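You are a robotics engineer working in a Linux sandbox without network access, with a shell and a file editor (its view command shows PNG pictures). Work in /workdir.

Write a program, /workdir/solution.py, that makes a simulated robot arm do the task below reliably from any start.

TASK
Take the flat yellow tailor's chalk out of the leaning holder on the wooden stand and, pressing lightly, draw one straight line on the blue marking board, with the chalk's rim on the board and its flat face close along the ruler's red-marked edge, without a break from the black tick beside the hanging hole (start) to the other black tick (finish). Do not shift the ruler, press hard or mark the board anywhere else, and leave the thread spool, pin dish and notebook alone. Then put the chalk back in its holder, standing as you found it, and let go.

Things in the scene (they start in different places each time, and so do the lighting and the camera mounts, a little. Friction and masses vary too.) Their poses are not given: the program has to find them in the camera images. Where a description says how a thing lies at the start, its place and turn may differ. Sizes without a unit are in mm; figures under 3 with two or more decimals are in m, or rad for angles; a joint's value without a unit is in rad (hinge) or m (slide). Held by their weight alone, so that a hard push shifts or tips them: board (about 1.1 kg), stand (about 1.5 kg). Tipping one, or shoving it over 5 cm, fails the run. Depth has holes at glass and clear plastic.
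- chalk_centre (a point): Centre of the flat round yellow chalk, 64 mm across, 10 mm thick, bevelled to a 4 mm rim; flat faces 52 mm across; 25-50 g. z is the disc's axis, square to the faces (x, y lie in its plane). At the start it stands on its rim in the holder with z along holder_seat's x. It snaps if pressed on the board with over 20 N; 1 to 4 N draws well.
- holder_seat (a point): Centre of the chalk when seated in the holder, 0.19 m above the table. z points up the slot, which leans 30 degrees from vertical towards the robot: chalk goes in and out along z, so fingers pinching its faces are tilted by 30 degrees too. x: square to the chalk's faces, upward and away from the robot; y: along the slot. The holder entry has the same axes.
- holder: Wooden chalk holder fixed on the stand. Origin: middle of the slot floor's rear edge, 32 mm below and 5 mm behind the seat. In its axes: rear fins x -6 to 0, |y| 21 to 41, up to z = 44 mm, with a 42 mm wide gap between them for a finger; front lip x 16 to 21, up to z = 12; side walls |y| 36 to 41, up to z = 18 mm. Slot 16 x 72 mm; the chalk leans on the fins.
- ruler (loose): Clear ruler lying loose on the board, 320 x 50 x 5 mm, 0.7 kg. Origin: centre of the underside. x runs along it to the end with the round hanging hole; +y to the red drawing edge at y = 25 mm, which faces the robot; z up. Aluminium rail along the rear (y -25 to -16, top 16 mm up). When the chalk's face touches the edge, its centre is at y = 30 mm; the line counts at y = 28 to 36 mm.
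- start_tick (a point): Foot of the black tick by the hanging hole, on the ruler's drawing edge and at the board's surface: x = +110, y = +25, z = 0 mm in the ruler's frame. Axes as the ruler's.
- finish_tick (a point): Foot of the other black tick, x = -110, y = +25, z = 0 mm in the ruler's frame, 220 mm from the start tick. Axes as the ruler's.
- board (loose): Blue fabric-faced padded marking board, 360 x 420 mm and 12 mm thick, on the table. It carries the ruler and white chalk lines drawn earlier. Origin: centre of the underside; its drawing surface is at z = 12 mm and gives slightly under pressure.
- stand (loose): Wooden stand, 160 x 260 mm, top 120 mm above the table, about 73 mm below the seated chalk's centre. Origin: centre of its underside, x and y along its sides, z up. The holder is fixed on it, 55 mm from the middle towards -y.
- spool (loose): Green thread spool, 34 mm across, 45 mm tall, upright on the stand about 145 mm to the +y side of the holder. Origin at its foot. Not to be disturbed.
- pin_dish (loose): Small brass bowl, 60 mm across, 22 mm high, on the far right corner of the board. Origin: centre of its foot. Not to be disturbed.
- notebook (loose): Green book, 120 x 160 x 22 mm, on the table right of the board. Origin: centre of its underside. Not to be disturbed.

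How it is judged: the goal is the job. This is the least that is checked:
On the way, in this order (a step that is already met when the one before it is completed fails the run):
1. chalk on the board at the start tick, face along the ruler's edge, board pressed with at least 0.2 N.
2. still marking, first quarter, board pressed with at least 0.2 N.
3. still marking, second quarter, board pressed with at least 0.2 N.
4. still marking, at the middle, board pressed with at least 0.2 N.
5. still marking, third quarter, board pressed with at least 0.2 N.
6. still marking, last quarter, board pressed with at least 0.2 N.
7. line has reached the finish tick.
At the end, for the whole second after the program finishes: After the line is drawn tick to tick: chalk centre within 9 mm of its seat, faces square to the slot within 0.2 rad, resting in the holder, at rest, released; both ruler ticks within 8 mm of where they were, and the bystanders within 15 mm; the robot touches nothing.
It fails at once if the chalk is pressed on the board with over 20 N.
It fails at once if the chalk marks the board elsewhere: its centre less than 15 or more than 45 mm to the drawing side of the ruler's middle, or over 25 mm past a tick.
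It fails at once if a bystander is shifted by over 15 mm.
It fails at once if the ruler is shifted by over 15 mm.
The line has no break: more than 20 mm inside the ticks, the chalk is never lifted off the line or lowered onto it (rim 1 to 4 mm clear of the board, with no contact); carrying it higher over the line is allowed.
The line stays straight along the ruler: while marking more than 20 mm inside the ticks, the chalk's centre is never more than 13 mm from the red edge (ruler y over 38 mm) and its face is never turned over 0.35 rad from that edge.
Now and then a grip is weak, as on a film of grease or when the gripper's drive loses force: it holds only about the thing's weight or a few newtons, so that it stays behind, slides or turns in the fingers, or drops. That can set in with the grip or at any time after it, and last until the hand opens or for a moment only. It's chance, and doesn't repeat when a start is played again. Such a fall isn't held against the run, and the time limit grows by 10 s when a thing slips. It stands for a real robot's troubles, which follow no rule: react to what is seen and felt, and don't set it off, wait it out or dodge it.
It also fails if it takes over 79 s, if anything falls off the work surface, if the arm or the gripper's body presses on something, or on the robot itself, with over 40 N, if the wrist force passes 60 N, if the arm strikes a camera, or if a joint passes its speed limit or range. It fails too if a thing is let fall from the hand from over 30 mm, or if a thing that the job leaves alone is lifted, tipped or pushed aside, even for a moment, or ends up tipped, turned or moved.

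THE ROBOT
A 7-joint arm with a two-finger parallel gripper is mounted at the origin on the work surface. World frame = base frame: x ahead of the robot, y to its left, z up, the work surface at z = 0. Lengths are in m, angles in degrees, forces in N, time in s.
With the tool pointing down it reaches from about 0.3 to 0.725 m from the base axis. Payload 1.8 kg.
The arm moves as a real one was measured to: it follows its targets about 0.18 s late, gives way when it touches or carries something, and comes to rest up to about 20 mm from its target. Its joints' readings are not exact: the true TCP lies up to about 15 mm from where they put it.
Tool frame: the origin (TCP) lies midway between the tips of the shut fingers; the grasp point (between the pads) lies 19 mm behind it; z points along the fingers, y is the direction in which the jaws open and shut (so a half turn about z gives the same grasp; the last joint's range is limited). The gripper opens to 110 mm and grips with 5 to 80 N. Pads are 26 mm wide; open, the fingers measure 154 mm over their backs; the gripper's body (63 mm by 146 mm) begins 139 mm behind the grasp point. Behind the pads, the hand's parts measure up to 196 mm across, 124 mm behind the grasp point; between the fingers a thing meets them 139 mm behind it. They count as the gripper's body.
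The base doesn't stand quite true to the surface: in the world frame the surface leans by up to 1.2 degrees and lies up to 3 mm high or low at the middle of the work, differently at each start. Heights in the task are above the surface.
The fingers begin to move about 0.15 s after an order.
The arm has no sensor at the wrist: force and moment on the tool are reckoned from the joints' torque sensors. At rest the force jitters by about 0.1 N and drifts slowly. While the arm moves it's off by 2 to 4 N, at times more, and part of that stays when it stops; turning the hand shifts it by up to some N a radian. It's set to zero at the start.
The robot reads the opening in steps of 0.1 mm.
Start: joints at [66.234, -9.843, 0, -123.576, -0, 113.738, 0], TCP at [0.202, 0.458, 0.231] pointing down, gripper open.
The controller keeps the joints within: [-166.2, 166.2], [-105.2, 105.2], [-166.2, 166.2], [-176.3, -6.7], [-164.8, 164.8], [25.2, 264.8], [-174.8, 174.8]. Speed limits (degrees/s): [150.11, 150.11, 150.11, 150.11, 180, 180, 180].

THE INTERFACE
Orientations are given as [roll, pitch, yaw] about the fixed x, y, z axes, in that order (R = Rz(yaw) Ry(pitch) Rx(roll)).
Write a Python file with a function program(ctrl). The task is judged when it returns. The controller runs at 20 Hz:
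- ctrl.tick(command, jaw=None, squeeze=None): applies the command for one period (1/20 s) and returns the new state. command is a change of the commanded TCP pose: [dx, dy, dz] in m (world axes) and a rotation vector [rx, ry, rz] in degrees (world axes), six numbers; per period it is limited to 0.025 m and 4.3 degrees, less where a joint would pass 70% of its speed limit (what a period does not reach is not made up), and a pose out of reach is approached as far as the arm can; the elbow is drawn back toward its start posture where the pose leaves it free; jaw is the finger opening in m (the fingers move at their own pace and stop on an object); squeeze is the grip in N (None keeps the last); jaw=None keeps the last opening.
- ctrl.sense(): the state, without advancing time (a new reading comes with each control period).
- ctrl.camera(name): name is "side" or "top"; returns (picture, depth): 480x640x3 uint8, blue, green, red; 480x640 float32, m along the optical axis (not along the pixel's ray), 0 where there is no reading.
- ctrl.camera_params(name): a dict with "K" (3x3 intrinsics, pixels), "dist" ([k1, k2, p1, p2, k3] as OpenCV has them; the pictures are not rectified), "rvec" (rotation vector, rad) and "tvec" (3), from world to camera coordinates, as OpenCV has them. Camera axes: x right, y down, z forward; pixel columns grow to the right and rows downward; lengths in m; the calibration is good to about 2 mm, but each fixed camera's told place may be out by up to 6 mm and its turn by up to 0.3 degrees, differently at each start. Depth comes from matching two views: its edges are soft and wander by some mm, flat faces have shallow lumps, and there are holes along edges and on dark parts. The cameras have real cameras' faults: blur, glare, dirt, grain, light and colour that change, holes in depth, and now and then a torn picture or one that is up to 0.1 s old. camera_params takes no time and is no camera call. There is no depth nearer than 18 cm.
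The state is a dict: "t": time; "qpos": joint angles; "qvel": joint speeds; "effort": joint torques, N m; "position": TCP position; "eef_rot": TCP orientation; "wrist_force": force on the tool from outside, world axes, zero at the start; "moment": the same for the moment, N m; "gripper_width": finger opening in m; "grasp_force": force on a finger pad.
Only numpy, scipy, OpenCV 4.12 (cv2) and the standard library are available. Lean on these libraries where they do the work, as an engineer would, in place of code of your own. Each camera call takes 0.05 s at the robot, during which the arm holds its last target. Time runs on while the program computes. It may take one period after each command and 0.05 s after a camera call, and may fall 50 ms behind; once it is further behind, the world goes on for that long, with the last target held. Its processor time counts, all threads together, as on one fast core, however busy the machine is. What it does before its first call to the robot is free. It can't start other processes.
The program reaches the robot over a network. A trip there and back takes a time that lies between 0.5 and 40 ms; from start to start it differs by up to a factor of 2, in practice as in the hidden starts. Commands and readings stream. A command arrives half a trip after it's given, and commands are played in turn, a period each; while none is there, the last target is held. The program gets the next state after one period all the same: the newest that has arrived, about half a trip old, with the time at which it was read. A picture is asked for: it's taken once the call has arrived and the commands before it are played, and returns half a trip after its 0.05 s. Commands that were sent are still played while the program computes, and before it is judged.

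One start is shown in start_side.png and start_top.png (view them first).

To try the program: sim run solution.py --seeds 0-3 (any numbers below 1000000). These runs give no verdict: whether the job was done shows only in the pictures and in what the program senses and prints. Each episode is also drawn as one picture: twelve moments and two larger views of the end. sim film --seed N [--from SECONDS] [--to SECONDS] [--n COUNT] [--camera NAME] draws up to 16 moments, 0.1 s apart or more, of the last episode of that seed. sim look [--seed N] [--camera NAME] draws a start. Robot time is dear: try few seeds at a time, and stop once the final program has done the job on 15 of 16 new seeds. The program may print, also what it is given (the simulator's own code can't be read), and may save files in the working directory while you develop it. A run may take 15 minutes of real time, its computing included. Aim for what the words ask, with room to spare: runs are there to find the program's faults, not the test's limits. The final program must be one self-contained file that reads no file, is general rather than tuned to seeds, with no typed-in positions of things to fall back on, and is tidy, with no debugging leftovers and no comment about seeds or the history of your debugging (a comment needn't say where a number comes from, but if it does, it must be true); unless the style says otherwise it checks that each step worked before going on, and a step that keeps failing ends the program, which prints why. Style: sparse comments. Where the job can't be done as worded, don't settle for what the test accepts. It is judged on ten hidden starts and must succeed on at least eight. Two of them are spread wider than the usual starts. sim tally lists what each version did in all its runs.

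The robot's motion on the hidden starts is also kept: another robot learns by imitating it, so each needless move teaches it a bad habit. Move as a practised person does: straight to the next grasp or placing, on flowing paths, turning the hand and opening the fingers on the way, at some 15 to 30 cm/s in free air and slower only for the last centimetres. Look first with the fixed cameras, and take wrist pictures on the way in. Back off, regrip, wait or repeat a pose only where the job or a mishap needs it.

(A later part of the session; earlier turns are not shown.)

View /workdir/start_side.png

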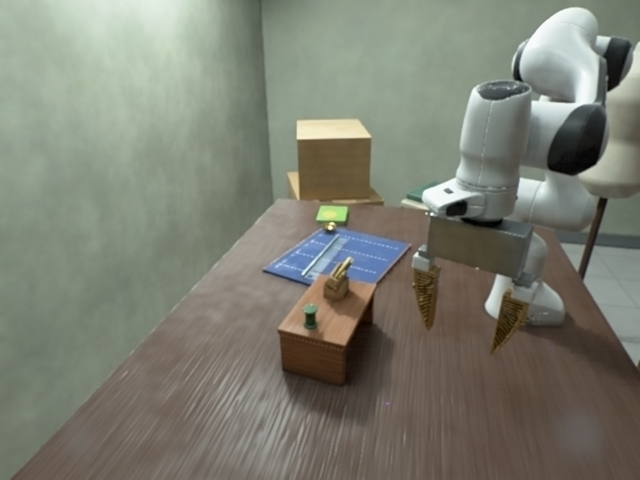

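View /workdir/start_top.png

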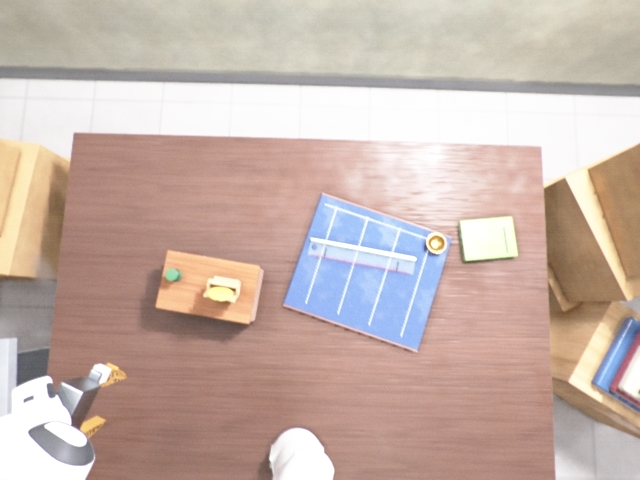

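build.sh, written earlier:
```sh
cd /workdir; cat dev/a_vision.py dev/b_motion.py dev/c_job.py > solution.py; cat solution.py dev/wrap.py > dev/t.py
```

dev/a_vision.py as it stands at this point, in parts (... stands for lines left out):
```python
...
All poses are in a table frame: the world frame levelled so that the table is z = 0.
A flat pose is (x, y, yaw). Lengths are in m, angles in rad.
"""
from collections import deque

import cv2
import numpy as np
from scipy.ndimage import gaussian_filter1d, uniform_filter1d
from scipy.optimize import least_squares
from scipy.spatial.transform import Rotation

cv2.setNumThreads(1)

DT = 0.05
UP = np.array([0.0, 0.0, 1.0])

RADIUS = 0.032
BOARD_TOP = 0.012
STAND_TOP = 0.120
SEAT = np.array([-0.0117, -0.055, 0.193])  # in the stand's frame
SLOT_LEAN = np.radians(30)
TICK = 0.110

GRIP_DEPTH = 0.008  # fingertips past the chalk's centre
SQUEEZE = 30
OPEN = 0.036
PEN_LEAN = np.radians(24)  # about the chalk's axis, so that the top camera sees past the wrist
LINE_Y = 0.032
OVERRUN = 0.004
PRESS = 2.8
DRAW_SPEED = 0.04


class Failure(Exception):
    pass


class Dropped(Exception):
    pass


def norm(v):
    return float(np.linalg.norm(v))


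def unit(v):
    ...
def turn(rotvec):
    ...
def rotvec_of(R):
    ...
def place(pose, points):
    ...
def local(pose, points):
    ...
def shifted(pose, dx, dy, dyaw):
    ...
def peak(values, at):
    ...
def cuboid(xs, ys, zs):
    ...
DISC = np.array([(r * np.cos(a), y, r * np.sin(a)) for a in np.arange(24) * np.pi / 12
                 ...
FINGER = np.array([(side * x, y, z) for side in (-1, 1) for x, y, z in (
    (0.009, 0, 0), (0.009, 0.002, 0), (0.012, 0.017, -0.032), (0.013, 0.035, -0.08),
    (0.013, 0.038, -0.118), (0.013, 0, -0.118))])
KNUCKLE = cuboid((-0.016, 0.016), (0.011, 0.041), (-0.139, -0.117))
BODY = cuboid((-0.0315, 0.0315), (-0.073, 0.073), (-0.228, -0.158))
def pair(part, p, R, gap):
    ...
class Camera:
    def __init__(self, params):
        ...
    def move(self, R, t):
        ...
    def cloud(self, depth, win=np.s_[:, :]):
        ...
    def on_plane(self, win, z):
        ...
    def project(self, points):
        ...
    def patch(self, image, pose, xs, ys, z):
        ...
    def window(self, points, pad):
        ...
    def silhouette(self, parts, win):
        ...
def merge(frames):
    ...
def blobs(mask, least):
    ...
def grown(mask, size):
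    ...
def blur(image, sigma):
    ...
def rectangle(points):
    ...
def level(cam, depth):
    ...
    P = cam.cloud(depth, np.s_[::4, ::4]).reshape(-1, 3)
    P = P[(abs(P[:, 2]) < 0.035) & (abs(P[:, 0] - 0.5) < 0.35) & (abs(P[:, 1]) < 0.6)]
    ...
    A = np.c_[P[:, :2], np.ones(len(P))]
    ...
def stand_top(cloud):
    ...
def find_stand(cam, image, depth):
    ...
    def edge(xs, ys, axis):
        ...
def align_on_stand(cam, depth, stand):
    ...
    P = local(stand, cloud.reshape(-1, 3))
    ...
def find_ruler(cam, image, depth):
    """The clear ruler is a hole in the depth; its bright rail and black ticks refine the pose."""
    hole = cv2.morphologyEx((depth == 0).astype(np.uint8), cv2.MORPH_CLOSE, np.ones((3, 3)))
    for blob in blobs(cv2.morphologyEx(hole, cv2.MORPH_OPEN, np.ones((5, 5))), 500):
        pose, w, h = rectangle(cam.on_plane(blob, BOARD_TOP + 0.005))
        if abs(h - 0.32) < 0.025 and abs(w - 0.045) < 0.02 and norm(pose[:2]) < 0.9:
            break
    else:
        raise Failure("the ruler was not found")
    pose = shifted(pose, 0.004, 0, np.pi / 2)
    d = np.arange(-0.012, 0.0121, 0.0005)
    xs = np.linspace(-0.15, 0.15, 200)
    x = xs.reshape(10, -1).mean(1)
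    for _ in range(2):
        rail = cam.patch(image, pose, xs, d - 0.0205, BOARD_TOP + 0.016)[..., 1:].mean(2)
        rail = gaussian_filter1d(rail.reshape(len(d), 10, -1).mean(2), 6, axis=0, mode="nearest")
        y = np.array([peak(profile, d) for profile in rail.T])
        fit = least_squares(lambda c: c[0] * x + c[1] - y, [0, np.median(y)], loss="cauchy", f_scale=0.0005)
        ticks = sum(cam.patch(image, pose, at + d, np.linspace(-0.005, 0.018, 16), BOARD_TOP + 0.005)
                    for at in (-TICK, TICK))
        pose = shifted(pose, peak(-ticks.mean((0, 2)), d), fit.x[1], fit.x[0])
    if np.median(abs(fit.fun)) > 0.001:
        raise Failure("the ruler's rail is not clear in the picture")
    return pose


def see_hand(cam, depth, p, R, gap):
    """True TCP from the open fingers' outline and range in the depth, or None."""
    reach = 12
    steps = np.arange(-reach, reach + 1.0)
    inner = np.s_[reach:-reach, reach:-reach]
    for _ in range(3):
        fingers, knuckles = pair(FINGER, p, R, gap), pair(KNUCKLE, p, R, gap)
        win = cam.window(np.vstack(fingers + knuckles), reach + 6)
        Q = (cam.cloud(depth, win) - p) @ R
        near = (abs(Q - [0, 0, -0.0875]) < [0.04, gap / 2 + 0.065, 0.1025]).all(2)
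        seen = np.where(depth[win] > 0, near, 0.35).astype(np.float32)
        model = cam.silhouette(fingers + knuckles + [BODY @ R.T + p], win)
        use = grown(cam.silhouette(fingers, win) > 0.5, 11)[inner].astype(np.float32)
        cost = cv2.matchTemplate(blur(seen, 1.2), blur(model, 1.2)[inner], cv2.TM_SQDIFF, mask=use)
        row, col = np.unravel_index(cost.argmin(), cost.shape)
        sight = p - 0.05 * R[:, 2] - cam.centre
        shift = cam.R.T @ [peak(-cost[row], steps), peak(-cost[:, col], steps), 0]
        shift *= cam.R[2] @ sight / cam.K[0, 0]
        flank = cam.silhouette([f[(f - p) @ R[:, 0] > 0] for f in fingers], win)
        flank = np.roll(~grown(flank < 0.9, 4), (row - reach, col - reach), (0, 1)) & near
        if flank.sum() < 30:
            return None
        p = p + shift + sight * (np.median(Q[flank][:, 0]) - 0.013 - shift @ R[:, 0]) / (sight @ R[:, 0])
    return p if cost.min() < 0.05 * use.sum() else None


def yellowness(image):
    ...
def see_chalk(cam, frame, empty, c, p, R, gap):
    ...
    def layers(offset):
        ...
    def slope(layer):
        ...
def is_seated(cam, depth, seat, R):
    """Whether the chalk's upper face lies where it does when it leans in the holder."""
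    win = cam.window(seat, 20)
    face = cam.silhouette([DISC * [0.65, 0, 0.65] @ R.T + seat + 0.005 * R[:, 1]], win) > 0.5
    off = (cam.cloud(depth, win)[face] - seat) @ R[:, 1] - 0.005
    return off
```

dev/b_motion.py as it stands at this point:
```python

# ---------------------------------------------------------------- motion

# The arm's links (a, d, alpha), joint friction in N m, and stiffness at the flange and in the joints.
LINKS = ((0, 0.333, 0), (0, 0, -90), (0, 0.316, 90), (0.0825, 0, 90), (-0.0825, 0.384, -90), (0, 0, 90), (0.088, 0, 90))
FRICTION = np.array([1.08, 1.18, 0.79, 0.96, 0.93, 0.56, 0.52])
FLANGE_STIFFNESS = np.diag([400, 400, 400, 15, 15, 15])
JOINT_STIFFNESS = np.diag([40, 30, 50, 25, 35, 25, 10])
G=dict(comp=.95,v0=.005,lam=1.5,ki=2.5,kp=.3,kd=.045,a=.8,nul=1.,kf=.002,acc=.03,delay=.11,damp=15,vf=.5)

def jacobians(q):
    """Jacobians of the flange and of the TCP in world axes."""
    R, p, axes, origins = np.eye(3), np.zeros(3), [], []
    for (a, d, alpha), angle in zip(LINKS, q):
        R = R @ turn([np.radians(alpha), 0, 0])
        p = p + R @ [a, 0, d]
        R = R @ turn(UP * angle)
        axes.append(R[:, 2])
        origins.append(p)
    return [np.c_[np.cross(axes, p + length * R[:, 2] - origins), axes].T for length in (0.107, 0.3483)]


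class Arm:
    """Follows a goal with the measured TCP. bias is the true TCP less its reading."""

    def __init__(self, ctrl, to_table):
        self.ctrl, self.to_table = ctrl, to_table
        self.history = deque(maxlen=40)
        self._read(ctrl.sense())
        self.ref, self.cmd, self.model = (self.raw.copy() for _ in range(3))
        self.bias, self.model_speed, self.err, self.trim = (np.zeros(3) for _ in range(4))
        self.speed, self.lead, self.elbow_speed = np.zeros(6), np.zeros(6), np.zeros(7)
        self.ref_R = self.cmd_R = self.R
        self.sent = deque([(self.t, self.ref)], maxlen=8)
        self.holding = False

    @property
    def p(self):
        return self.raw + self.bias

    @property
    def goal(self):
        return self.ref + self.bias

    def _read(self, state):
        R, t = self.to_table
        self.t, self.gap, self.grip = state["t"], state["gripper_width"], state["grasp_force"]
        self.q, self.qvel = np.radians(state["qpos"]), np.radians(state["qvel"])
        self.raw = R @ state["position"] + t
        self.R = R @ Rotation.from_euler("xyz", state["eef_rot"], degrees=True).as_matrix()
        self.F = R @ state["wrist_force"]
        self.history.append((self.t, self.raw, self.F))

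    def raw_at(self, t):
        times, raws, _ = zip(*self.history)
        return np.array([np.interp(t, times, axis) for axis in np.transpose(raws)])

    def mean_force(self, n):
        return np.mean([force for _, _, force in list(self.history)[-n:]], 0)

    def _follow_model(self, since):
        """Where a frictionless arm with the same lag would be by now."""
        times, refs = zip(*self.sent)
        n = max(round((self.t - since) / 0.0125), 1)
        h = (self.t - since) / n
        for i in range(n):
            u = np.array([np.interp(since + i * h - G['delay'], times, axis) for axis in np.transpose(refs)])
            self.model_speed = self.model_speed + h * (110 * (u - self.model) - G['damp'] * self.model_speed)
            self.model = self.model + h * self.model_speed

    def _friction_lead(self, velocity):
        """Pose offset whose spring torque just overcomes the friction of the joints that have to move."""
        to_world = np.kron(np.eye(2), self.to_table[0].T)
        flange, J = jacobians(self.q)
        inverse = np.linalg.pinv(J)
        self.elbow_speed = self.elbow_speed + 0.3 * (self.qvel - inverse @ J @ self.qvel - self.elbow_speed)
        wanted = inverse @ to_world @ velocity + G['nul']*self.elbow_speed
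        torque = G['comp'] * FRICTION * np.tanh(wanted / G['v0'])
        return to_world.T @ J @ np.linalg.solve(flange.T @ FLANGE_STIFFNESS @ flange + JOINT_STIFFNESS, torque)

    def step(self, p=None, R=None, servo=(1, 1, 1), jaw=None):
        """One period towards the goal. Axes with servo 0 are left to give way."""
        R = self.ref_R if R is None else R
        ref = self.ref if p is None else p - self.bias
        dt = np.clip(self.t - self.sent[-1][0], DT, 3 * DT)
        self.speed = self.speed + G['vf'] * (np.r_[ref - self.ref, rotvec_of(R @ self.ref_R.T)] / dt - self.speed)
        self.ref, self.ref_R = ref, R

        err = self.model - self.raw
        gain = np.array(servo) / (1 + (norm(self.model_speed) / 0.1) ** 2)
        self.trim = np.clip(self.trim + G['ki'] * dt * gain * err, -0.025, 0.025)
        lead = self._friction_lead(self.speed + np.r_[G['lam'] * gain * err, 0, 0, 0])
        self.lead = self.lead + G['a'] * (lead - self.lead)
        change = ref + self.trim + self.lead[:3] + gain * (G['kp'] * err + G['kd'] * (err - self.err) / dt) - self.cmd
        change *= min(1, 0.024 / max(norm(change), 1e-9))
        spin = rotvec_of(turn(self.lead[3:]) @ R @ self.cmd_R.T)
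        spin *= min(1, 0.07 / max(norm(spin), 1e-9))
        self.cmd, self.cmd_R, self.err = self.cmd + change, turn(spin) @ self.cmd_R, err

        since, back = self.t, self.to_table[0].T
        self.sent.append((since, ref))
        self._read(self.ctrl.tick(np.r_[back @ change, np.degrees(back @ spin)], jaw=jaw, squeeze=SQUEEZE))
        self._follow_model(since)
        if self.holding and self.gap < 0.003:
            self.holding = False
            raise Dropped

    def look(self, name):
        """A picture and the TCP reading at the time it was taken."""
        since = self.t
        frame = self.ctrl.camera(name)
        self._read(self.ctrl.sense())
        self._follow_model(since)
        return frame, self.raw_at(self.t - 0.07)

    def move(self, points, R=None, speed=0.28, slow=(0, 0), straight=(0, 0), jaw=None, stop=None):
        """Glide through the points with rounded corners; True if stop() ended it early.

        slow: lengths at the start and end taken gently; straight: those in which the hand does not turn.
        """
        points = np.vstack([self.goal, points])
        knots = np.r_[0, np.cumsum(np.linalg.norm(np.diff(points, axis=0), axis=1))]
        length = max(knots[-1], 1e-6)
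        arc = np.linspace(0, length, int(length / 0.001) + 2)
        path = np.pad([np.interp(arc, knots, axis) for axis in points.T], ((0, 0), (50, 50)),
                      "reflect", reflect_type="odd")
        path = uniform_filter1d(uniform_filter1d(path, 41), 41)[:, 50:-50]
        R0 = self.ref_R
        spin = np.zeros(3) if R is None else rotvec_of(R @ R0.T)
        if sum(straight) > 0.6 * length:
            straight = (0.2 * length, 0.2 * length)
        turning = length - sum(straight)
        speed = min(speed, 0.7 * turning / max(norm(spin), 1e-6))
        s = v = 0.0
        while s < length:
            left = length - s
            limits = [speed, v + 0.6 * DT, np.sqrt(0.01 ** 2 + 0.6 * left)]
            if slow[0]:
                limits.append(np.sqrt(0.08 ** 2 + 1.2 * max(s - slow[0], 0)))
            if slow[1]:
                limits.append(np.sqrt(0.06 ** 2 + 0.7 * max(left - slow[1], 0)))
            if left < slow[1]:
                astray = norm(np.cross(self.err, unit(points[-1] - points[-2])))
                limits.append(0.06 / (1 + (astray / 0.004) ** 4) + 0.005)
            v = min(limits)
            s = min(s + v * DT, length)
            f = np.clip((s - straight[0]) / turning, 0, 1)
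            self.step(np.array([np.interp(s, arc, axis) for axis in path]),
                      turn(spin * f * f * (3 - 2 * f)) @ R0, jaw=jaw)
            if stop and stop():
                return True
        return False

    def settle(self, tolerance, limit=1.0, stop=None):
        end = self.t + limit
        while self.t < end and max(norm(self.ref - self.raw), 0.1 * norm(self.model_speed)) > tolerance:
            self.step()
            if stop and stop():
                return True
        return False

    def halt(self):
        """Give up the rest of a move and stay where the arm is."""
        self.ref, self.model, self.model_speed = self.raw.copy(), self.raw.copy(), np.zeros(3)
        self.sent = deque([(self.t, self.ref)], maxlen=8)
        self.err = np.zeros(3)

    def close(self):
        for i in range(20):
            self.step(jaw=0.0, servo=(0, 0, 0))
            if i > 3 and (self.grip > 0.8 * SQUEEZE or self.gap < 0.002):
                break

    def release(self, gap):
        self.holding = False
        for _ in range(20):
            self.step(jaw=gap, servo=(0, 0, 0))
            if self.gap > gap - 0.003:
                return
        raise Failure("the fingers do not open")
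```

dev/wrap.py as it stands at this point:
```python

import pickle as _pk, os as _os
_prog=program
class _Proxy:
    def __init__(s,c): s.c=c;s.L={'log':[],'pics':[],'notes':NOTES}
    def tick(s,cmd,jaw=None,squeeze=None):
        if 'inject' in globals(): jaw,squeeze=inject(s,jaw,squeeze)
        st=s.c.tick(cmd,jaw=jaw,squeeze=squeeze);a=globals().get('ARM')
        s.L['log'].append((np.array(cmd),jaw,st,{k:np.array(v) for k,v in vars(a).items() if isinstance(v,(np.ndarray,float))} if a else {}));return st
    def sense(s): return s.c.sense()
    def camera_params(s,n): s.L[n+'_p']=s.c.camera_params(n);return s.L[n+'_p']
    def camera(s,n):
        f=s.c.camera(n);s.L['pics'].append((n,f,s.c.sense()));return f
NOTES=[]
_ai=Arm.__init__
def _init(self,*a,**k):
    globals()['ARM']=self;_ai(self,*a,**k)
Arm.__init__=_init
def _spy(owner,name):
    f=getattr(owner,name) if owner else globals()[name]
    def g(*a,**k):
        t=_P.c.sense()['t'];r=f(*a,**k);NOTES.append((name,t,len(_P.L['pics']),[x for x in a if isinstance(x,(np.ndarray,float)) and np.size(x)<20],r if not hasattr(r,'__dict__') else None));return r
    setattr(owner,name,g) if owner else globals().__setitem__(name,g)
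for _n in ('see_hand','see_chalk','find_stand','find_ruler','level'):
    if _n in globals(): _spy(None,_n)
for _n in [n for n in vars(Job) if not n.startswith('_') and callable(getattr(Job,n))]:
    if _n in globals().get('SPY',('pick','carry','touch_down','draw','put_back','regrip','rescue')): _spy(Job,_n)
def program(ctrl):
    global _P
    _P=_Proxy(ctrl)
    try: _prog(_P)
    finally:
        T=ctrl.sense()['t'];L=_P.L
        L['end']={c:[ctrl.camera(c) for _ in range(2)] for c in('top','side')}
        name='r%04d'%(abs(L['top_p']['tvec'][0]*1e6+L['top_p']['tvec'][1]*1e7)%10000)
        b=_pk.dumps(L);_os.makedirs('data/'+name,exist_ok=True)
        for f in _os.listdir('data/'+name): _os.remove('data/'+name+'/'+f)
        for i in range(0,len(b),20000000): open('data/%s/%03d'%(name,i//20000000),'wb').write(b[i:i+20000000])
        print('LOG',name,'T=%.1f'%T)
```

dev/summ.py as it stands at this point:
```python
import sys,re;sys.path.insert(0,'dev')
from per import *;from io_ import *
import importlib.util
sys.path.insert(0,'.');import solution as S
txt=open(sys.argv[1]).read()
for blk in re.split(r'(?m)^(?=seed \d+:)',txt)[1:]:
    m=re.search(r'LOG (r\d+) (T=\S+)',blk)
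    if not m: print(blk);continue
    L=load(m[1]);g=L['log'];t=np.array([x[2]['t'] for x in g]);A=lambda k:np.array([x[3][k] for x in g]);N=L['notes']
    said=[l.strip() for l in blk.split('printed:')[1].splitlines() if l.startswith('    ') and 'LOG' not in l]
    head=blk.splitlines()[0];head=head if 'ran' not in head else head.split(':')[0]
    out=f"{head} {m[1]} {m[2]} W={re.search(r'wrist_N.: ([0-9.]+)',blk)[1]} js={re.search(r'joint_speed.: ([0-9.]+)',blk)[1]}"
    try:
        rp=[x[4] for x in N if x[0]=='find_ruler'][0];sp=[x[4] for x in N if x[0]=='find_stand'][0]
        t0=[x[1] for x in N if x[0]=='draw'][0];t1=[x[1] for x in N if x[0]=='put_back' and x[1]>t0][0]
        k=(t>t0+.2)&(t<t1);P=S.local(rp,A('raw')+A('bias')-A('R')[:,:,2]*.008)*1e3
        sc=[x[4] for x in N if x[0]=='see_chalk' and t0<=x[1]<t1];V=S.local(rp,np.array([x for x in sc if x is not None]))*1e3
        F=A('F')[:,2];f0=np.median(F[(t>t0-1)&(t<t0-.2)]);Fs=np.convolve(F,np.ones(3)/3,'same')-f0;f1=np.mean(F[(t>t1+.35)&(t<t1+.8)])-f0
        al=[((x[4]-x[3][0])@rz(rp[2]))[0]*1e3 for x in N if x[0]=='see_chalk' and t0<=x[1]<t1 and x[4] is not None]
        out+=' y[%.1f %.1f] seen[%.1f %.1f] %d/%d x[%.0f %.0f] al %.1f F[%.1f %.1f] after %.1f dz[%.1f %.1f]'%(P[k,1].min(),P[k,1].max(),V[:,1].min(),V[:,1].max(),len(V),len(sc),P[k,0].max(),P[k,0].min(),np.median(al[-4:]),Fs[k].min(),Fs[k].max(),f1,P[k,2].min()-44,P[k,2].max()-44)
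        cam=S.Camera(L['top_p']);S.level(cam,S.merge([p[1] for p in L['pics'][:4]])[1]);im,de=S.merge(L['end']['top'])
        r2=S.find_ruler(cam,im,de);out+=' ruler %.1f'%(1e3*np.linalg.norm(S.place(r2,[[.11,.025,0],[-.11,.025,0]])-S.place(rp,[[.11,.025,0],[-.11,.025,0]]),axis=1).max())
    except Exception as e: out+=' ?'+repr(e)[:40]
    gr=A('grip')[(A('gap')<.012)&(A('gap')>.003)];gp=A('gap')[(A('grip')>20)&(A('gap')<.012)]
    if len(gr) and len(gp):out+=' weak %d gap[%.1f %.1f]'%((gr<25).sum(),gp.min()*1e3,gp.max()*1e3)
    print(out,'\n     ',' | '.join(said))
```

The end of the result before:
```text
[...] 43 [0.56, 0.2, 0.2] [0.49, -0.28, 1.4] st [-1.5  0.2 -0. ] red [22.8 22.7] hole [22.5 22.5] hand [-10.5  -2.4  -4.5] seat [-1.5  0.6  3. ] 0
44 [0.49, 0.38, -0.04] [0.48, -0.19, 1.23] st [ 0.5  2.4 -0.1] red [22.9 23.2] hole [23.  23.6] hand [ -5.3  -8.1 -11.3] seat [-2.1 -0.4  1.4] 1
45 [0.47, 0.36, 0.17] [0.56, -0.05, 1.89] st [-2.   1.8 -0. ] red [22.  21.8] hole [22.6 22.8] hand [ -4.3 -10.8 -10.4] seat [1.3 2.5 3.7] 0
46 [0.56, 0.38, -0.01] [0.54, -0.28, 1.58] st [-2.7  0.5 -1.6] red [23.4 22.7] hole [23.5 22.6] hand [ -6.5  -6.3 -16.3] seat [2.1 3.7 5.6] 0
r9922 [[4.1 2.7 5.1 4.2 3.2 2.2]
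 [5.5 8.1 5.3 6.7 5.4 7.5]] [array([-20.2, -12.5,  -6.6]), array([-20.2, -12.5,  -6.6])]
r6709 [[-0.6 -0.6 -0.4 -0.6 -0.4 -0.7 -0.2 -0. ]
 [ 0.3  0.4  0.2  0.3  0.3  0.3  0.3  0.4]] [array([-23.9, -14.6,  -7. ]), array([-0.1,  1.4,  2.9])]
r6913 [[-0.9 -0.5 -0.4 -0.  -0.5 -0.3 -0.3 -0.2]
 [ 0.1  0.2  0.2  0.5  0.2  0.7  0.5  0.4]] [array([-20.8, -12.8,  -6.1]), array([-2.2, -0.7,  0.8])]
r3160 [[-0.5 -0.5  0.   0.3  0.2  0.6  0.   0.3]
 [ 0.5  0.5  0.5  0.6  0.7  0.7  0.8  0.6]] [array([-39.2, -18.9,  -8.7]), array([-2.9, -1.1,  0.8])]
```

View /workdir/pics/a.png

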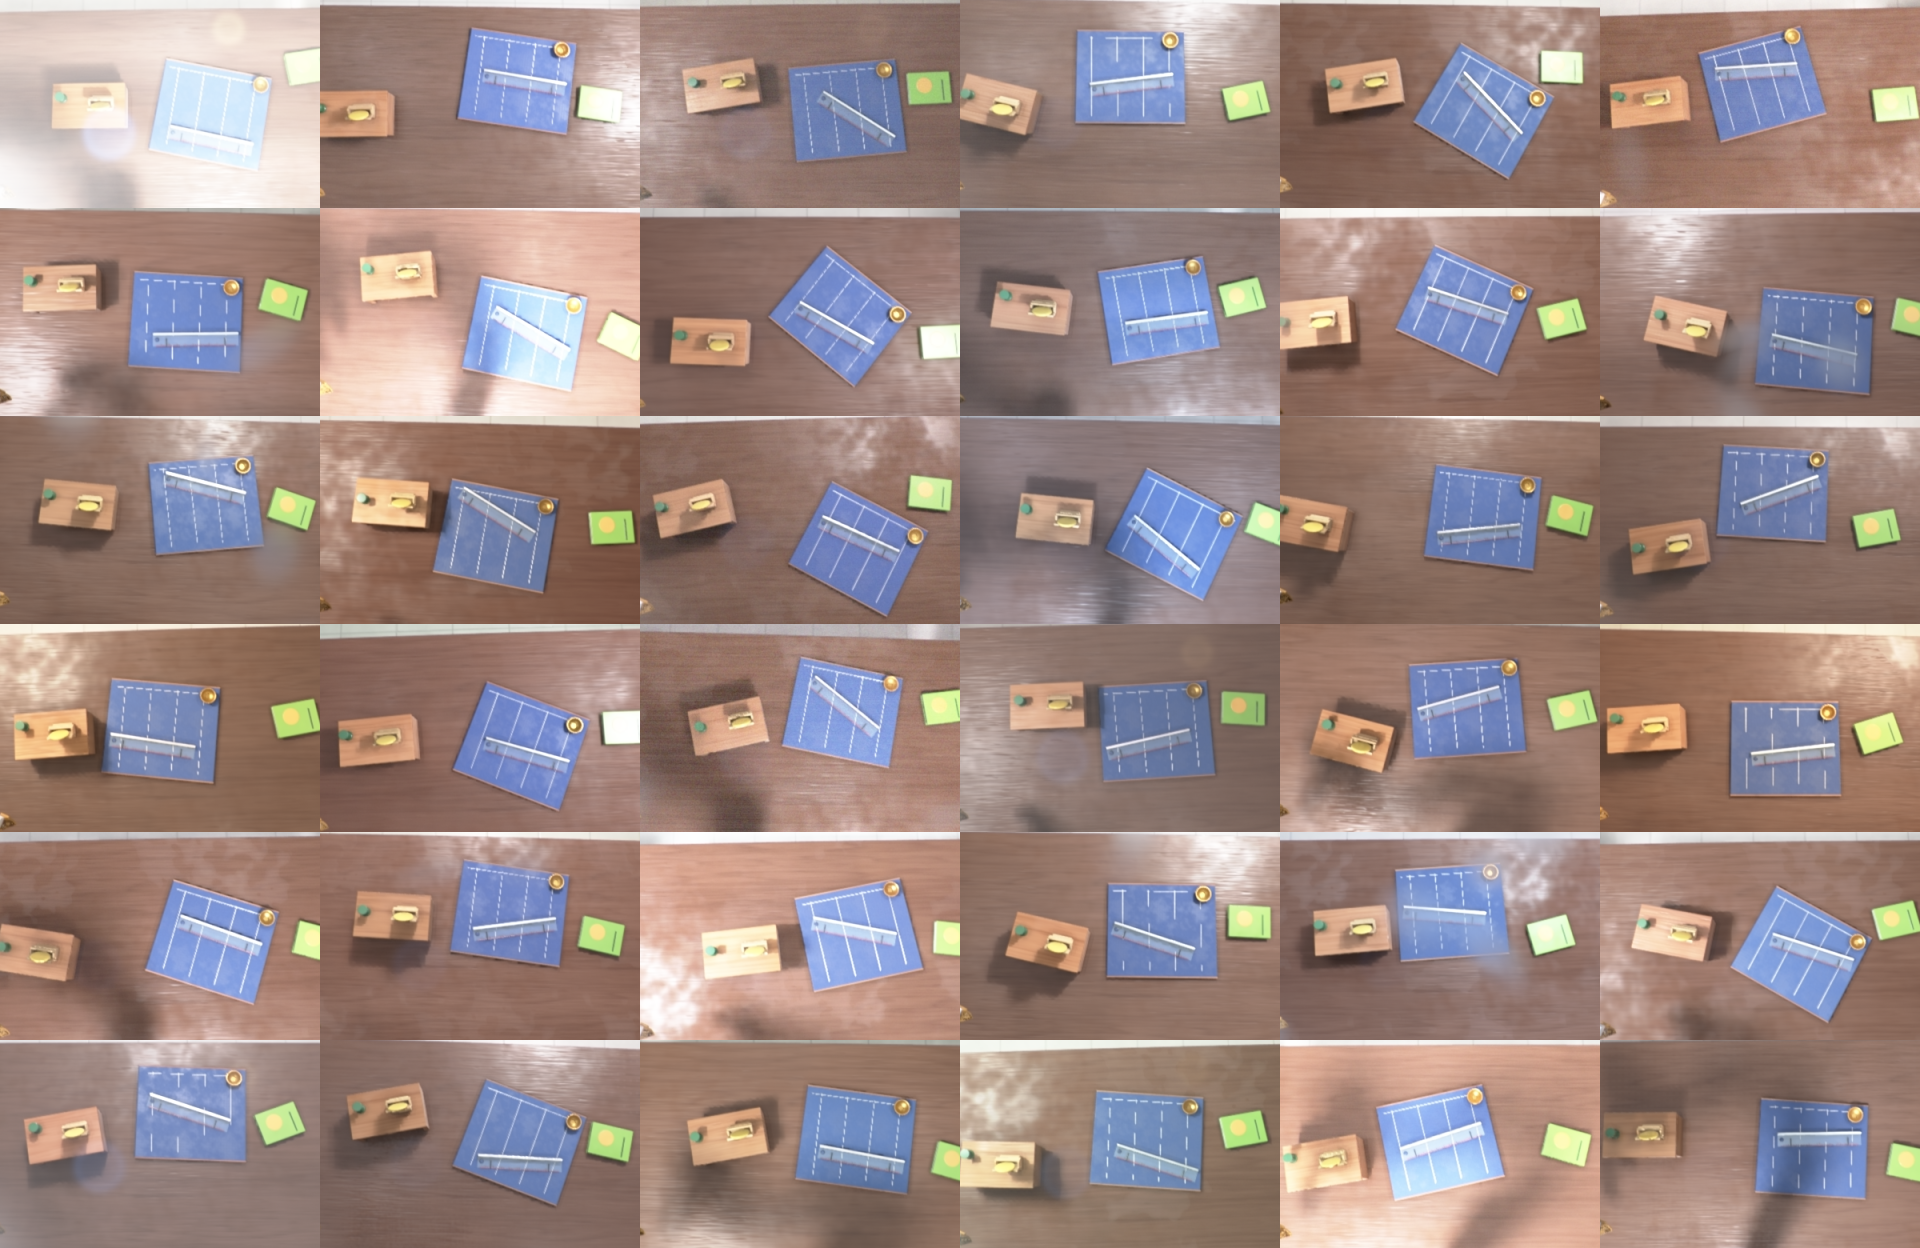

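```bash
cd /workdir; python3 - <<'E'
s=open('dev/a_vision.py').read()
s=s.replace("its bright rail and black ticks refine the pose","its red edge and black ticks refine the pose")
a=s.index("    d = np.arange(-0.012, 0.0121, 0.0005)");b=s.index("def see_hand")
s=s[:a]+'''    top, step = BOARD_TOP + 0.005, 0.0005
    d = np.arange(-0.012, 0.0121, step)
    xs = np.linspace(-0.14, 0.14, 160)
    x = np.tile(xs.reshape(8, -1).mean(1), 2)

    def profiles(picture):
        return cam.patch(picture, pose, xs, d + EDGE_Y, top).reshape(len(d), 8, -1).mean(2).T

    redness, hole = image[..., 2] - image[..., 1], (depth == 0).astype(np.float32)
    for _ in range(2):
        y = np.r_[[peak(p, d) + 0.0014 for p in profiles(redness)],
                  [d[0] + 0.0008 + step * p.sum() / max(p[:8].mean(), 0.5) for p in profiles(hole)]]
        fit = least_squares(lambda c: c[0] * x + c[1] - y, [0, np.median(y)], loss="soft_l1", f_scale=0.0005)
        ticks = sum(cam.patch(image, pose, at + d, np.linspace(-0.005, 0.018, 16), top) for at in (-TICK, TICK))
        pose = shifted(pose, peak(-ticks.mean((0, 2)), d), fit.x[1], fit.x[0])
    if np.median(abs(fit.fun)) > 0.002:
        raise Failure("the ruler's edge is not clear in the picture")
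    return pose


'''+s[b:]
s=s.replace("TICK = 0.110\n","TICK = 0.110\nEDGE_Y = 0.025\n").replace("gaussian_filter1d, ","")
s=s.replace('''    return off

''','''    off = off[np.isfinite(off)]
    return len(off) > 10 and np.percentile(off, 10) > -0.008 and np.median(off) < 0.011

''')
s=s.replace("LINE_Y = 0.032\n","LINE_Y = 0.0322\n").replace("class Dropped(Exception):\n    pass",'class Dropped(Exception):\n    """The fingers have shut on nothing."""')
open('dev/a_vision.py','w').write(s)

s=open('dev/b_motion.py').read()
import re
s=re.sub(r"G=dict.*\n","",s)
for k,v in dict(comp=.95,v0=.005,lam=1.5,ki=2.5,kp=.3,kd=.045,a=.8,delay=.11,damp=15,vf=.4).items(): s=s.replace("G['%s']"%k,str(v))
s=s.replace("G['nul']*","")
s=s.replace('''class Arm:
''','''def stretch(p, R):
    """Distance from the shoulder to the wrist centre for a TCP pose."""
    arm = p - TOOL_LENGTH * R[:, 2] - LINKS[0][1] * UP
    return norm(arm - LINKS[6][0] * unit(arm - (arm @ R[:, 2]) * R[:, 2]))


class Arm:
''').replace("(0.107, 0.3483)","(FLANGE_LENGTH, TOOL_LENGTH)").replace("FRICTION = np","FLANGE_LENGTH, TOOL_LENGTH = 0.107, 0.3483\nFRICTION = np",1)
a=s.index("    def settle(")
s=s[:a]+'''    def settle(self, tolerance, limit=0.7):
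        end = self.t + limit
        while self.t < end and max(norm(self.ref - self.raw), 0.1 * norm(self.model_speed)) > tolerance:
            self.step()

    def halt(self):
        """Give up the rest of a move and stay where the arm is."""
        self.ref, self.model = self.raw.copy(), self.raw.copy()
        self.model_speed, self.err, self.speed = np.zeros(3), np.zeros(3), np.zeros(6)
        self.sent = deque([(self.t, self.ref)], maxlen=8)

    def free_force(self):
        return np.median([force for _, _, force in list(self.history)[-20:-4]], 0)

    def touches(self, direction):
        """The force reading alone is too noisy: the tip must also have stalled behind its goal."""
        push = (self.free_force() - self.mean_force(2)) @ direction
        speed = (self.raw - self.raw_at(self.t - 0.1)) @ direction / 0.1
        behind = self.err @ direction
        return speed < 0.005 and (push > 1.2 and behind > 0.0015 or behind > 0.005) or push > 6

    def close(self):
        """Shut the fingers; True if they hold something as thick as the chalk, firmly."""
        for i in range(16):
            self.step(jaw=0.0, servo=(0, 0, 0))
            if i > 3 and self.grip > 0.8 * SQUEEZE or self.gap < 0.003:
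                break
        self.holding, self.closed_gap = self.gap > 0.005, self.gap
        return self.holding and self.gap < 0.012 and self.grip > 0.8 * SQUEEZE

    def release(self, gap):
        self.holding = False
        for _ in range(20):
            self.step(jaw=gap, servo=(0, 0, 0))
            if self.gap > gap - 0.003:
                return
        raise Failure("the fingers do not open")

    def grip_is_weak(self):
        return self.t - self.gripped_at > 0.2

'''
s=s.replace('''        self.history.append(''','''        if self.grip > 0.5 * SQUEEZE:
            self.gripped_at = self.t
        self.history.append(''').replace('''        self._read(ctrl.sense())
''','''        self.holding, self.closed_gap, self.gripped_at = False, 0.0, 0.0
        self._read(ctrl.sense())
''').replace('''maxlen=8)
        self.holding = False

    @property''','''maxlen=8)

    @property''')
open('dev/b_motion.py','w').write(s)
E
cat > dev/c_job.py <<'E'

# ---------------------------------------------------------------- the job

class Job:
    def __init__(self, ctrl):
        for tries_left in (2, 1, 0):
            try:
                self.survey(ctrl)
                break
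            except Failure:
                if not tries_left:
                    raise
        self.axes = turn(UP * self.ruler[2])
        self.in_hand = np.array([0, 0, -GRIP_DEPTH])
        for lean in np.linspace(PEN_LEAN, 0, 13):
            self.pen_R = turn(self.axes[:, 1] * lean) @ (self.axes * [1, -1, -1])
            if stretch(self.at_ruler(TICK + OVERRUN, LINE_Y, 0.05), self.pen_R) < 0.695:
                break
        self.slot_bias = self.arm.bias
        self.begun = self.drawn = False

    def survey(self, ctrl):
        self.top, self.side = Camera(ctrl.camera_params("top")), Camera(ctrl.camera_params("side"))
        self.empty, depth = merge([ctrl.camera("top") for _ in range(4)])
        side_depth = merge([ctrl.camera("side") for _ in range(3)])[1]
        to_table = level(self.top, depth)
        level(self.side, side_depth)
        stand = find_stand(self.top, self.empty, depth)
        align_on_stand(self.side, side_depth, stand)
        self.ruler = find_ruler(self.top, self.empty, depth)
        self.seat = place(stand, SEAT)
        self.slot = turn(UP * stand[2]) @ turn([0, -SLOT_LEAN, 0])
        self.slot_R = self.slot[:, [1, 0, 2]] * [1, 1, -1]
        if not is_seated(self.top, depth, self.seat, self.slot_R):
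            raise Failure("the chalk is not in its holder")
        self.arm = arm = Arm(ctrl, to_table)
        p = see_hand(self.side, side_depth, arm.p - 0.008 * UP, arm.R, arm.gap)
        if p is not None:
            arm.bias = p - arm.raw

    def at_slot(self, x, z):
        """TCP that puts the chalk's centre at (x, 0, z) from its seat."""
        return self.seat + self.slot @ [x, 0, z] - self.slot_R @ self.in_hand

    def at_ruler(self, x, y, clear):
        """TCP that puts the chalk at (x, y) in the ruler's frame, its rim clear above the board."""
        return place(self.ruler, [x, y, BOARD_TOP + RADIUS + clear]) - self.pen_R @ self.in_hand

    def chalk(self):
        """The chalk's place as at_ruler takes it."""
        return local(self.ruler, self.arm.p + self.arm.R @ self.in_hand) - (BOARD_TOP + RADIUS) * UP

    def past_stand(self):
        return (0.7 * self.at_ruler(TICK, LINE_Y, 0) + 0.3 * self.seat) * [1, 1, 0] + 0.2 * UP

    def agreed(self, measure, tolerance, what):
        """Mean of two measurements that agree, since a picture can be torn or stale."""
        found = []
        for _ in range(8):
            new = measure()
            if new is None:
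                continue
            for old in found:
                if norm(new - old) < tolerance:
                    return (new + old) / 2
            found.append(new)
        raise Failure(f"could not see {what}")

    def hand_error(self):
        arm = self.arm
        (_, depth), raw = arm.look("side")
        seen = see_hand(self.side, depth, raw + arm.bias, arm.R, arm.gap)
        return None if seen is None else seen - raw - arm.bias

    def chalk_error(self):
        arm = self.arm
        frame, raw = arm.look("top")
        p = raw + arm.bias
        c = p + arm.R @ self.in_hand
        seen = see_chalk(self.top, frame, self.empty, c, p, arm.R, arm.gap)
        return None if seen is None else seen - c

    def locate_chalk(self):
        self.arm.bias = self.arm.bias + self.agreed(self.chalk_error, 0.002, "the chalk in the fingers")

    def chalk_is_seated(self):
        return any(is_seated(self.top, self.arm.look("top")[0][1], self.seat, self.slot_R) for _ in range(3))

    def has_slid(self):
        """The pads sink in deeper as the chalk slides towards their tips."""
        return self.arm.closed_gap - self.arm.gap > 0.00025

    def go_to_holder(self):
        arm = self.arm
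        arm.bias, self.in_hand = self.slot_bias, np.array([0, 0, -GRIP_DEPTH])
        way = [self.at_slot(0.002, 0.066)]
        if norm(arm.goal - self.seat) > 0.1:
            way.insert(0, self.at_slot(0.002, 0.11))
            if arm.goal[2] < 0.18:
                way.insert(0, arm.goal * [1, 1, 0] + 0.2 * UP)
        arm.move(way, self.slot_R, straight=(0, 0.03), jaw=OPEN)
        arm.settle(0.006)

    def pick(self):
        """From above the holder; True once the chalk is firmly in hand."""
        arm = self.arm
        arm.bias = self.slot_bias = arm.bias + self.agreed(self.hand_error, 0.003, "the fingers")
        free = arm.mean_force(4)
        if arm.move([self.at_slot(0.002, 0.04), self.at_slot(0.002, 0)], speed=0.12, slow=(0, 0.025),
                    stop=lambda: norm(arm.mean_force(2) - free) > 7):
            arm.halt()
            return False
        arm.settle(0.002)
        if not arm.close():
            arm.release(OPEN)
            return False
        return True

    def carry(self):
        """To just above the start tick; False if the grip failed while the chalk was still over its holder."""
        arm = self.arm

        def failing():
            return norm(arm.p - self.seat) < 0.06 and (arm.grip_is_weak() or arm.closed_gap - arm.gap > 0.0008)

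        above = [self.at_ruler(TICK + OVERRUN, LINE_Y + 0.002, clear) for clear in (0.07, 0.03)]
        if arm.move([self.at_slot(0.004, 0.07), self.past_stand(), *above], self.pen_R,
                    slow=(0.02, 0), straight=(0.05, 0.03), stop=failing):
            arm.halt()
            self.seat_chalk()
            return False
        arm.settle(0.006)
        self.locate_chalk()
        return True

    def touch_down(self):
        arm = self.arm
        start = arm.goal
        target = self.at_ruler(TICK + OVERRUN, LINE_Y + (0.003 if self.has_slid() else 0.001), 0)
        z, steps = start[2], 0
        while steps < 6 or not arm.touches(-UP):
            if z < target[2] - 0.025:
                raise Failure("the chalk did not meet the board")
            steps += 1
            z -= np.clip(2.5 * (z - target[2]), 0.014, min(0.01 * steps + 0.01, 0.045)) * DT
            arm.step(np.r_[(start + (target - start) * min(steps / 8, 1))[:2], z])
        self.no_load = arm.free_force()[2]

        # An early touch means that the chalk has slid down the fingers.
        centre = arm.p + arm.R @ self.in_hand
        early = self.chalk()[2]
        if early > 0.003:
            self.in_hand = self.in_hand + [0, 0, early]
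        arm.bias = centre - early * UP - arm.R @ self.in_hand - arm.raw
        if early > 0.008:
            self.regrip()

    def regrip(self):
        """Take a fresh grip while the chalk stands on the board between the fingers."""
        arm = self.arm
        print("the chalk slipped: taking a fresh grip on the board")
        arm.halt()
        # The chalk is on the board wherever the hand has sunk to.
        self.in_hand = self.in_hand - arm.R.T @ UP * self.chalk()[2]
        self.in_hand = self.in_hand + arm.R.T @ self.agreed(self.chalk_error, 0.003, "the slipped chalk")
        x = self.chalk()[0]
        self.in_hand = np.array([0, 0, -GRIP_DEPTH])
        for _ in range(3):
            arm.release(0.02)
            arm.move([self.at_ruler(x, LINE_Y, -0.001)], speed=0.05)
            arm.settle(0.002, 0.3)
            if arm.close():
                # The hand's height when it shuts is the height at which the chalk touches.
                self.in_hand = self.in_hand - arm.R.T @ UP * self.chalk()[2]
                return
        raise Failure("no firm grip on the chalk on the board")

    def stroke(self):
        """Draw on from where the chalk stands; False if it slips in the fingers before the finish."""
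        arm = self.arm
        x, _, board = self.chalk()
        sink, speed, lag = arm.p[2] - arm.goal[2], 0.0, 0.0
        start = last = looked = arm.t
        while self.chalk()[0] + lag > -TICK - OVERRUN + 0.001:
            dt, last = max(arm.t - last, DT), arm.t
            height = self.chalk()[2]
            if height < board - 0.003 or abs(lag) > 0.009 or arm.grip_is_weak():
                return False
            if arm.t - start > 12 or x < -TICK - 0.02:
                raise Failure("the chalk is stuck on the line")
            board += np.clip(height - board, -0.001 * dt, 0.001 * dt)
            # The arm is a spring: the goal's depth under the board sets the force and bounds a drifting reading.
            sink += 0.002 * (PRESS - arm.F[2] + self.no_load) * dt
            sink = np.clip(sink, min(0.004, sink + 0.015 * dt), 0.010)
            left = max(x + lag + TICK + OVERRUN, 0)
            speed = min(speed + 0.03 * dt, DRAW_SPEED, np.sqrt(0.012 ** 2 + 0.12 * left))
            x -= speed * dt
            arm.step(self.at_ruler(x, LINE_Y, board - sink), servo=(1, 1, 0))
            if arm.t - looked > 0.45:
                looked = arm.t
                error = self.chalk_error()
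                if error is not None:
                    along, across, _ = error @ self.axes
                    arm.bias = arm.bias + 0.4 * np.clip(across, -0.002, 0.002) * self.axes[:, 1]
                    lag += 0.4 * (along - lag)
        return True

    def draw(self):
        self.begun = True
        for _ in range(4):
            if self.stroke():
                self.drawn = True
                return
            self.regrip()
        raise Failure("the chalk keeps slipping on the line")

    def put_back(self):
        arm = self.arm
        arm.halt()
        lift = arm.goal + self.axes @ [0, 0.005, 0.045] - arm.bias + self.slot_bias
        arm.bias = self.slot_bias
        self.seat_chalk([lift, self.past_stand() + 0.03 * UP, self.at_slot(0.003, 0.09)])

    def seat_chalk(self, way=()):
        """Slide the chalk down the slot until it stops, and let go."""
        arm = self.arm
        down = -self.slot[:, 2]

        def bottomed():
            return norm(arm.p + arm.R @ self.in_hand - self.seat) < 0.035 and arm.touches(down)

        stopped = arm.move([*way, self.at_slot(0.003, 0.004)], self.slot_R, slow=(0.008, 0.045),
                           straight=(0.03, 0.08), end_speed=0.018, stop=bottomed)
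        if not stopped:
            for z in np.arange(0.003, -0.012, -0.0009):
                arm.step(self.at_slot(max(0.0015, z), z))
                if bottomed():
                    break
        arm.halt()
        arm.release(OPEN)

    def withdraw(self):
        arm = self.arm
        self.in_hand = np.array([0, 0, -GRIP_DEPTH])
        arm.move([self.at_slot(0.002, 0.08)], slow=(0.015, 0))
        arm.settle(0.006)

    def run(self):
        self.go_to_holder()
        for _ in range(4):
            try:
                if self.pick():
                    if self.drawn:
                        self.seat_chalk([self.at_slot(0.003, 0.01)])
                    elif self.carry():
                        self.touch_down()
                        self.draw()
                        self.put_back()
                self.withdraw()
            except Dropped:
                print("the chalk has left the fingers")
                self.arm.halt()
                self.go_to_holder()
                if not self.chalk_is_seated():
                    raise Failure("the chalk fell and is not in its holder") from None
            if self.drawn and self.chalk_is_seated():
                return
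        raise Failure("the chalk could not be " + ("seated in" if self.drawn else "taken from") + " its holder")


def program(ctrl):
    try:
        Job(ctrl).run()
        print("done: the line is drawn and the chalk is back in its holder")
    except Failure as why:
        print("stopped:", why)
E
python3 - <<'E'
s=open('dev/b_motion.py').read()
s=s.replace("straight=(0, 0), jaw=None, stop=None):","straight=(0, 0), end_speed=0.01, jaw=None, stop=None):").replace("np.sqrt(0.01 ** 2 + 0.6 * left)","np.sqrt(end_speed ** 2 + 0.6 * left)")
s=s.replace("limits.append(0.06 / (1 + (astray / 0.004) ** 4) + 0.005)","limits.append(min(0.06 / (1 + (astray / 0.004) ** 4) + 0.005, end_speed + 4 * left))")
open('dev/b_motion.py','w').write(s)
s=open('dev/wrap.py').read()
s=s.replace("'regrip','rescue'","'regrip','rescue','seat_chalk','withdraw'")
s=s.replace("_P=_Proxy(ctrl)","_P=_Proxy(ctrl);_td=Job.touch_down\n    def td(j):\n        b=j.arm.bias.copy();c=j.in_hand.copy();_td(j);print('early %.1f lean %.0f'%((b-j.arm.bias+c-j.in_hand)[2]*1e3,np.degrees(np.arccos(-j.pen_R[2,2]))))\n    Job.touch_down=td")
open('dev/wrap.py','w').write(s)
s=open('dev/summ.py').read()
s=s.replace("        cam=S.Camera","        sk=(A('raw')-A('ref'))[k,2][15:]*1e3;out+=' sink[%.1f %.1f]'%(sk.min(),sk.max())\n        cam=S.Camera")
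open('dev/summ.py','w').write(s)
E
sh dev/build.sh; sim run dev/t.py --seeds 8,11,15,18,31,24,23,16 > dev/o.txt; python3 dev/summ.py dev/o.txt
```

```text
seed 8 r9410 T=21.5 W=6.97 js=0.39 y[30.2 33.0] seen[31.7 33.1] 14/14 x[114 -114] al 1.3 F[1.5 4.8] after -2.1 dz[-0.4 0.4] sink[5.1 7.2] ruler 0.2 weak 0 gap[8.4 8.4] 
      early -5.0 lean 24 | done: the line is drawn and the chalk is back in its holder
seed 11 r9922 T=22.1 W=5.93 js=0.23 y[30.1 32.9] seen[30.4 33.1] 9/14 x[114 -113] al 1.0 F[1.9 4.7] after -1.1 dz[-0.2 0.4] sink[4.2 6.1] ruler 0.4 weak 0 gap[8.4 8.4] 
      early -6.8 lean 24 | done: the line is drawn and the chalk is back in its holder
seed 15 r2736 T=22.1 W=5.14 js=0.36 y[30.5 33.3] seen[30.5 35.2] 14/14 x[114 -110] al -0.5 F[1.7 4.1] after -1.1 dz[-1.5 -0.0] sink[5.0 6.9] ruler 0.1 weak 0 gap[8.4 8.4] 
      early -3.9 lean 24 | done: the line is drawn and the chalk is back in its holder
seed 18 r0723 T=22.1 W=4.78 js=0.27 y[30.1 32.7] seen[31.5 33.3] 8/14 x[114 -111] al -0.5 F[1.4 5.3] after -1.7 dz[-0.3 0.6] sink[4.3 6.1] ruler 0.4 weak 0 gap[8.5 8.5] 
      early -4.9 lean 24 | done: the line is drawn and the chalk is back in its holder
seed 31 r4395 T=22.2 W=5.59 js=0.53 y[30.0 33.1] seen[30.6 34.1] 11/13 x[114 -109] al -3.1 F[1.1 3.8] after -1.2 dz[-0.3 -0.1] sink[5.5 6.6] ruler 0.4 weak 0 gap[8.5 8.5] 
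      early -4.3 lean 18 | done: the line is drawn and the chalk is back in its holder
seed 24 r7317 T=21.3 W=4.66 js=0.43 y[29.9 33.3] seen[31.3 33.2] 14/14 x[114 -110] al 0.2 F[1.7 4.3] after -1.6 dz[-0.8 0.0] sink[5.1 6.4] ruler 0.2 weak 0 gap[8.4 8.4] 
      early -4.0 lean 24 | done: the line is drawn and the chalk is back in its holder
seed 23 r5929 T=21.6 W=6.98 js=0.4 y[29.9 33.0] seen[30.7 34.4] 14/14 x[115 -112] al 2.8 F[1.5 4.3] after -1.9 dz[-0.2 0.2] sink[5.7 7.2] ruler 0.3 weak 2 gap[8.4 8.5] 
      early -1.7 lean 24 | done: the line is drawn and the chalk is back in its holder
seed 16 r8930 T=21.2 W=4.21 js=0.41 y[30.5 33.3] seen[30.8 34.4] 14/14 x[114 -112] al -1.6 F[1.3 3.8] after -1.2 dz[-0.6 -0.0] sink[5.1 6.4] ruler 0.7 weak 0 gap[8.5 8.5] 
      early -3.7 lean 24 | done: the line is drawn and the chalk is back in its holder
```

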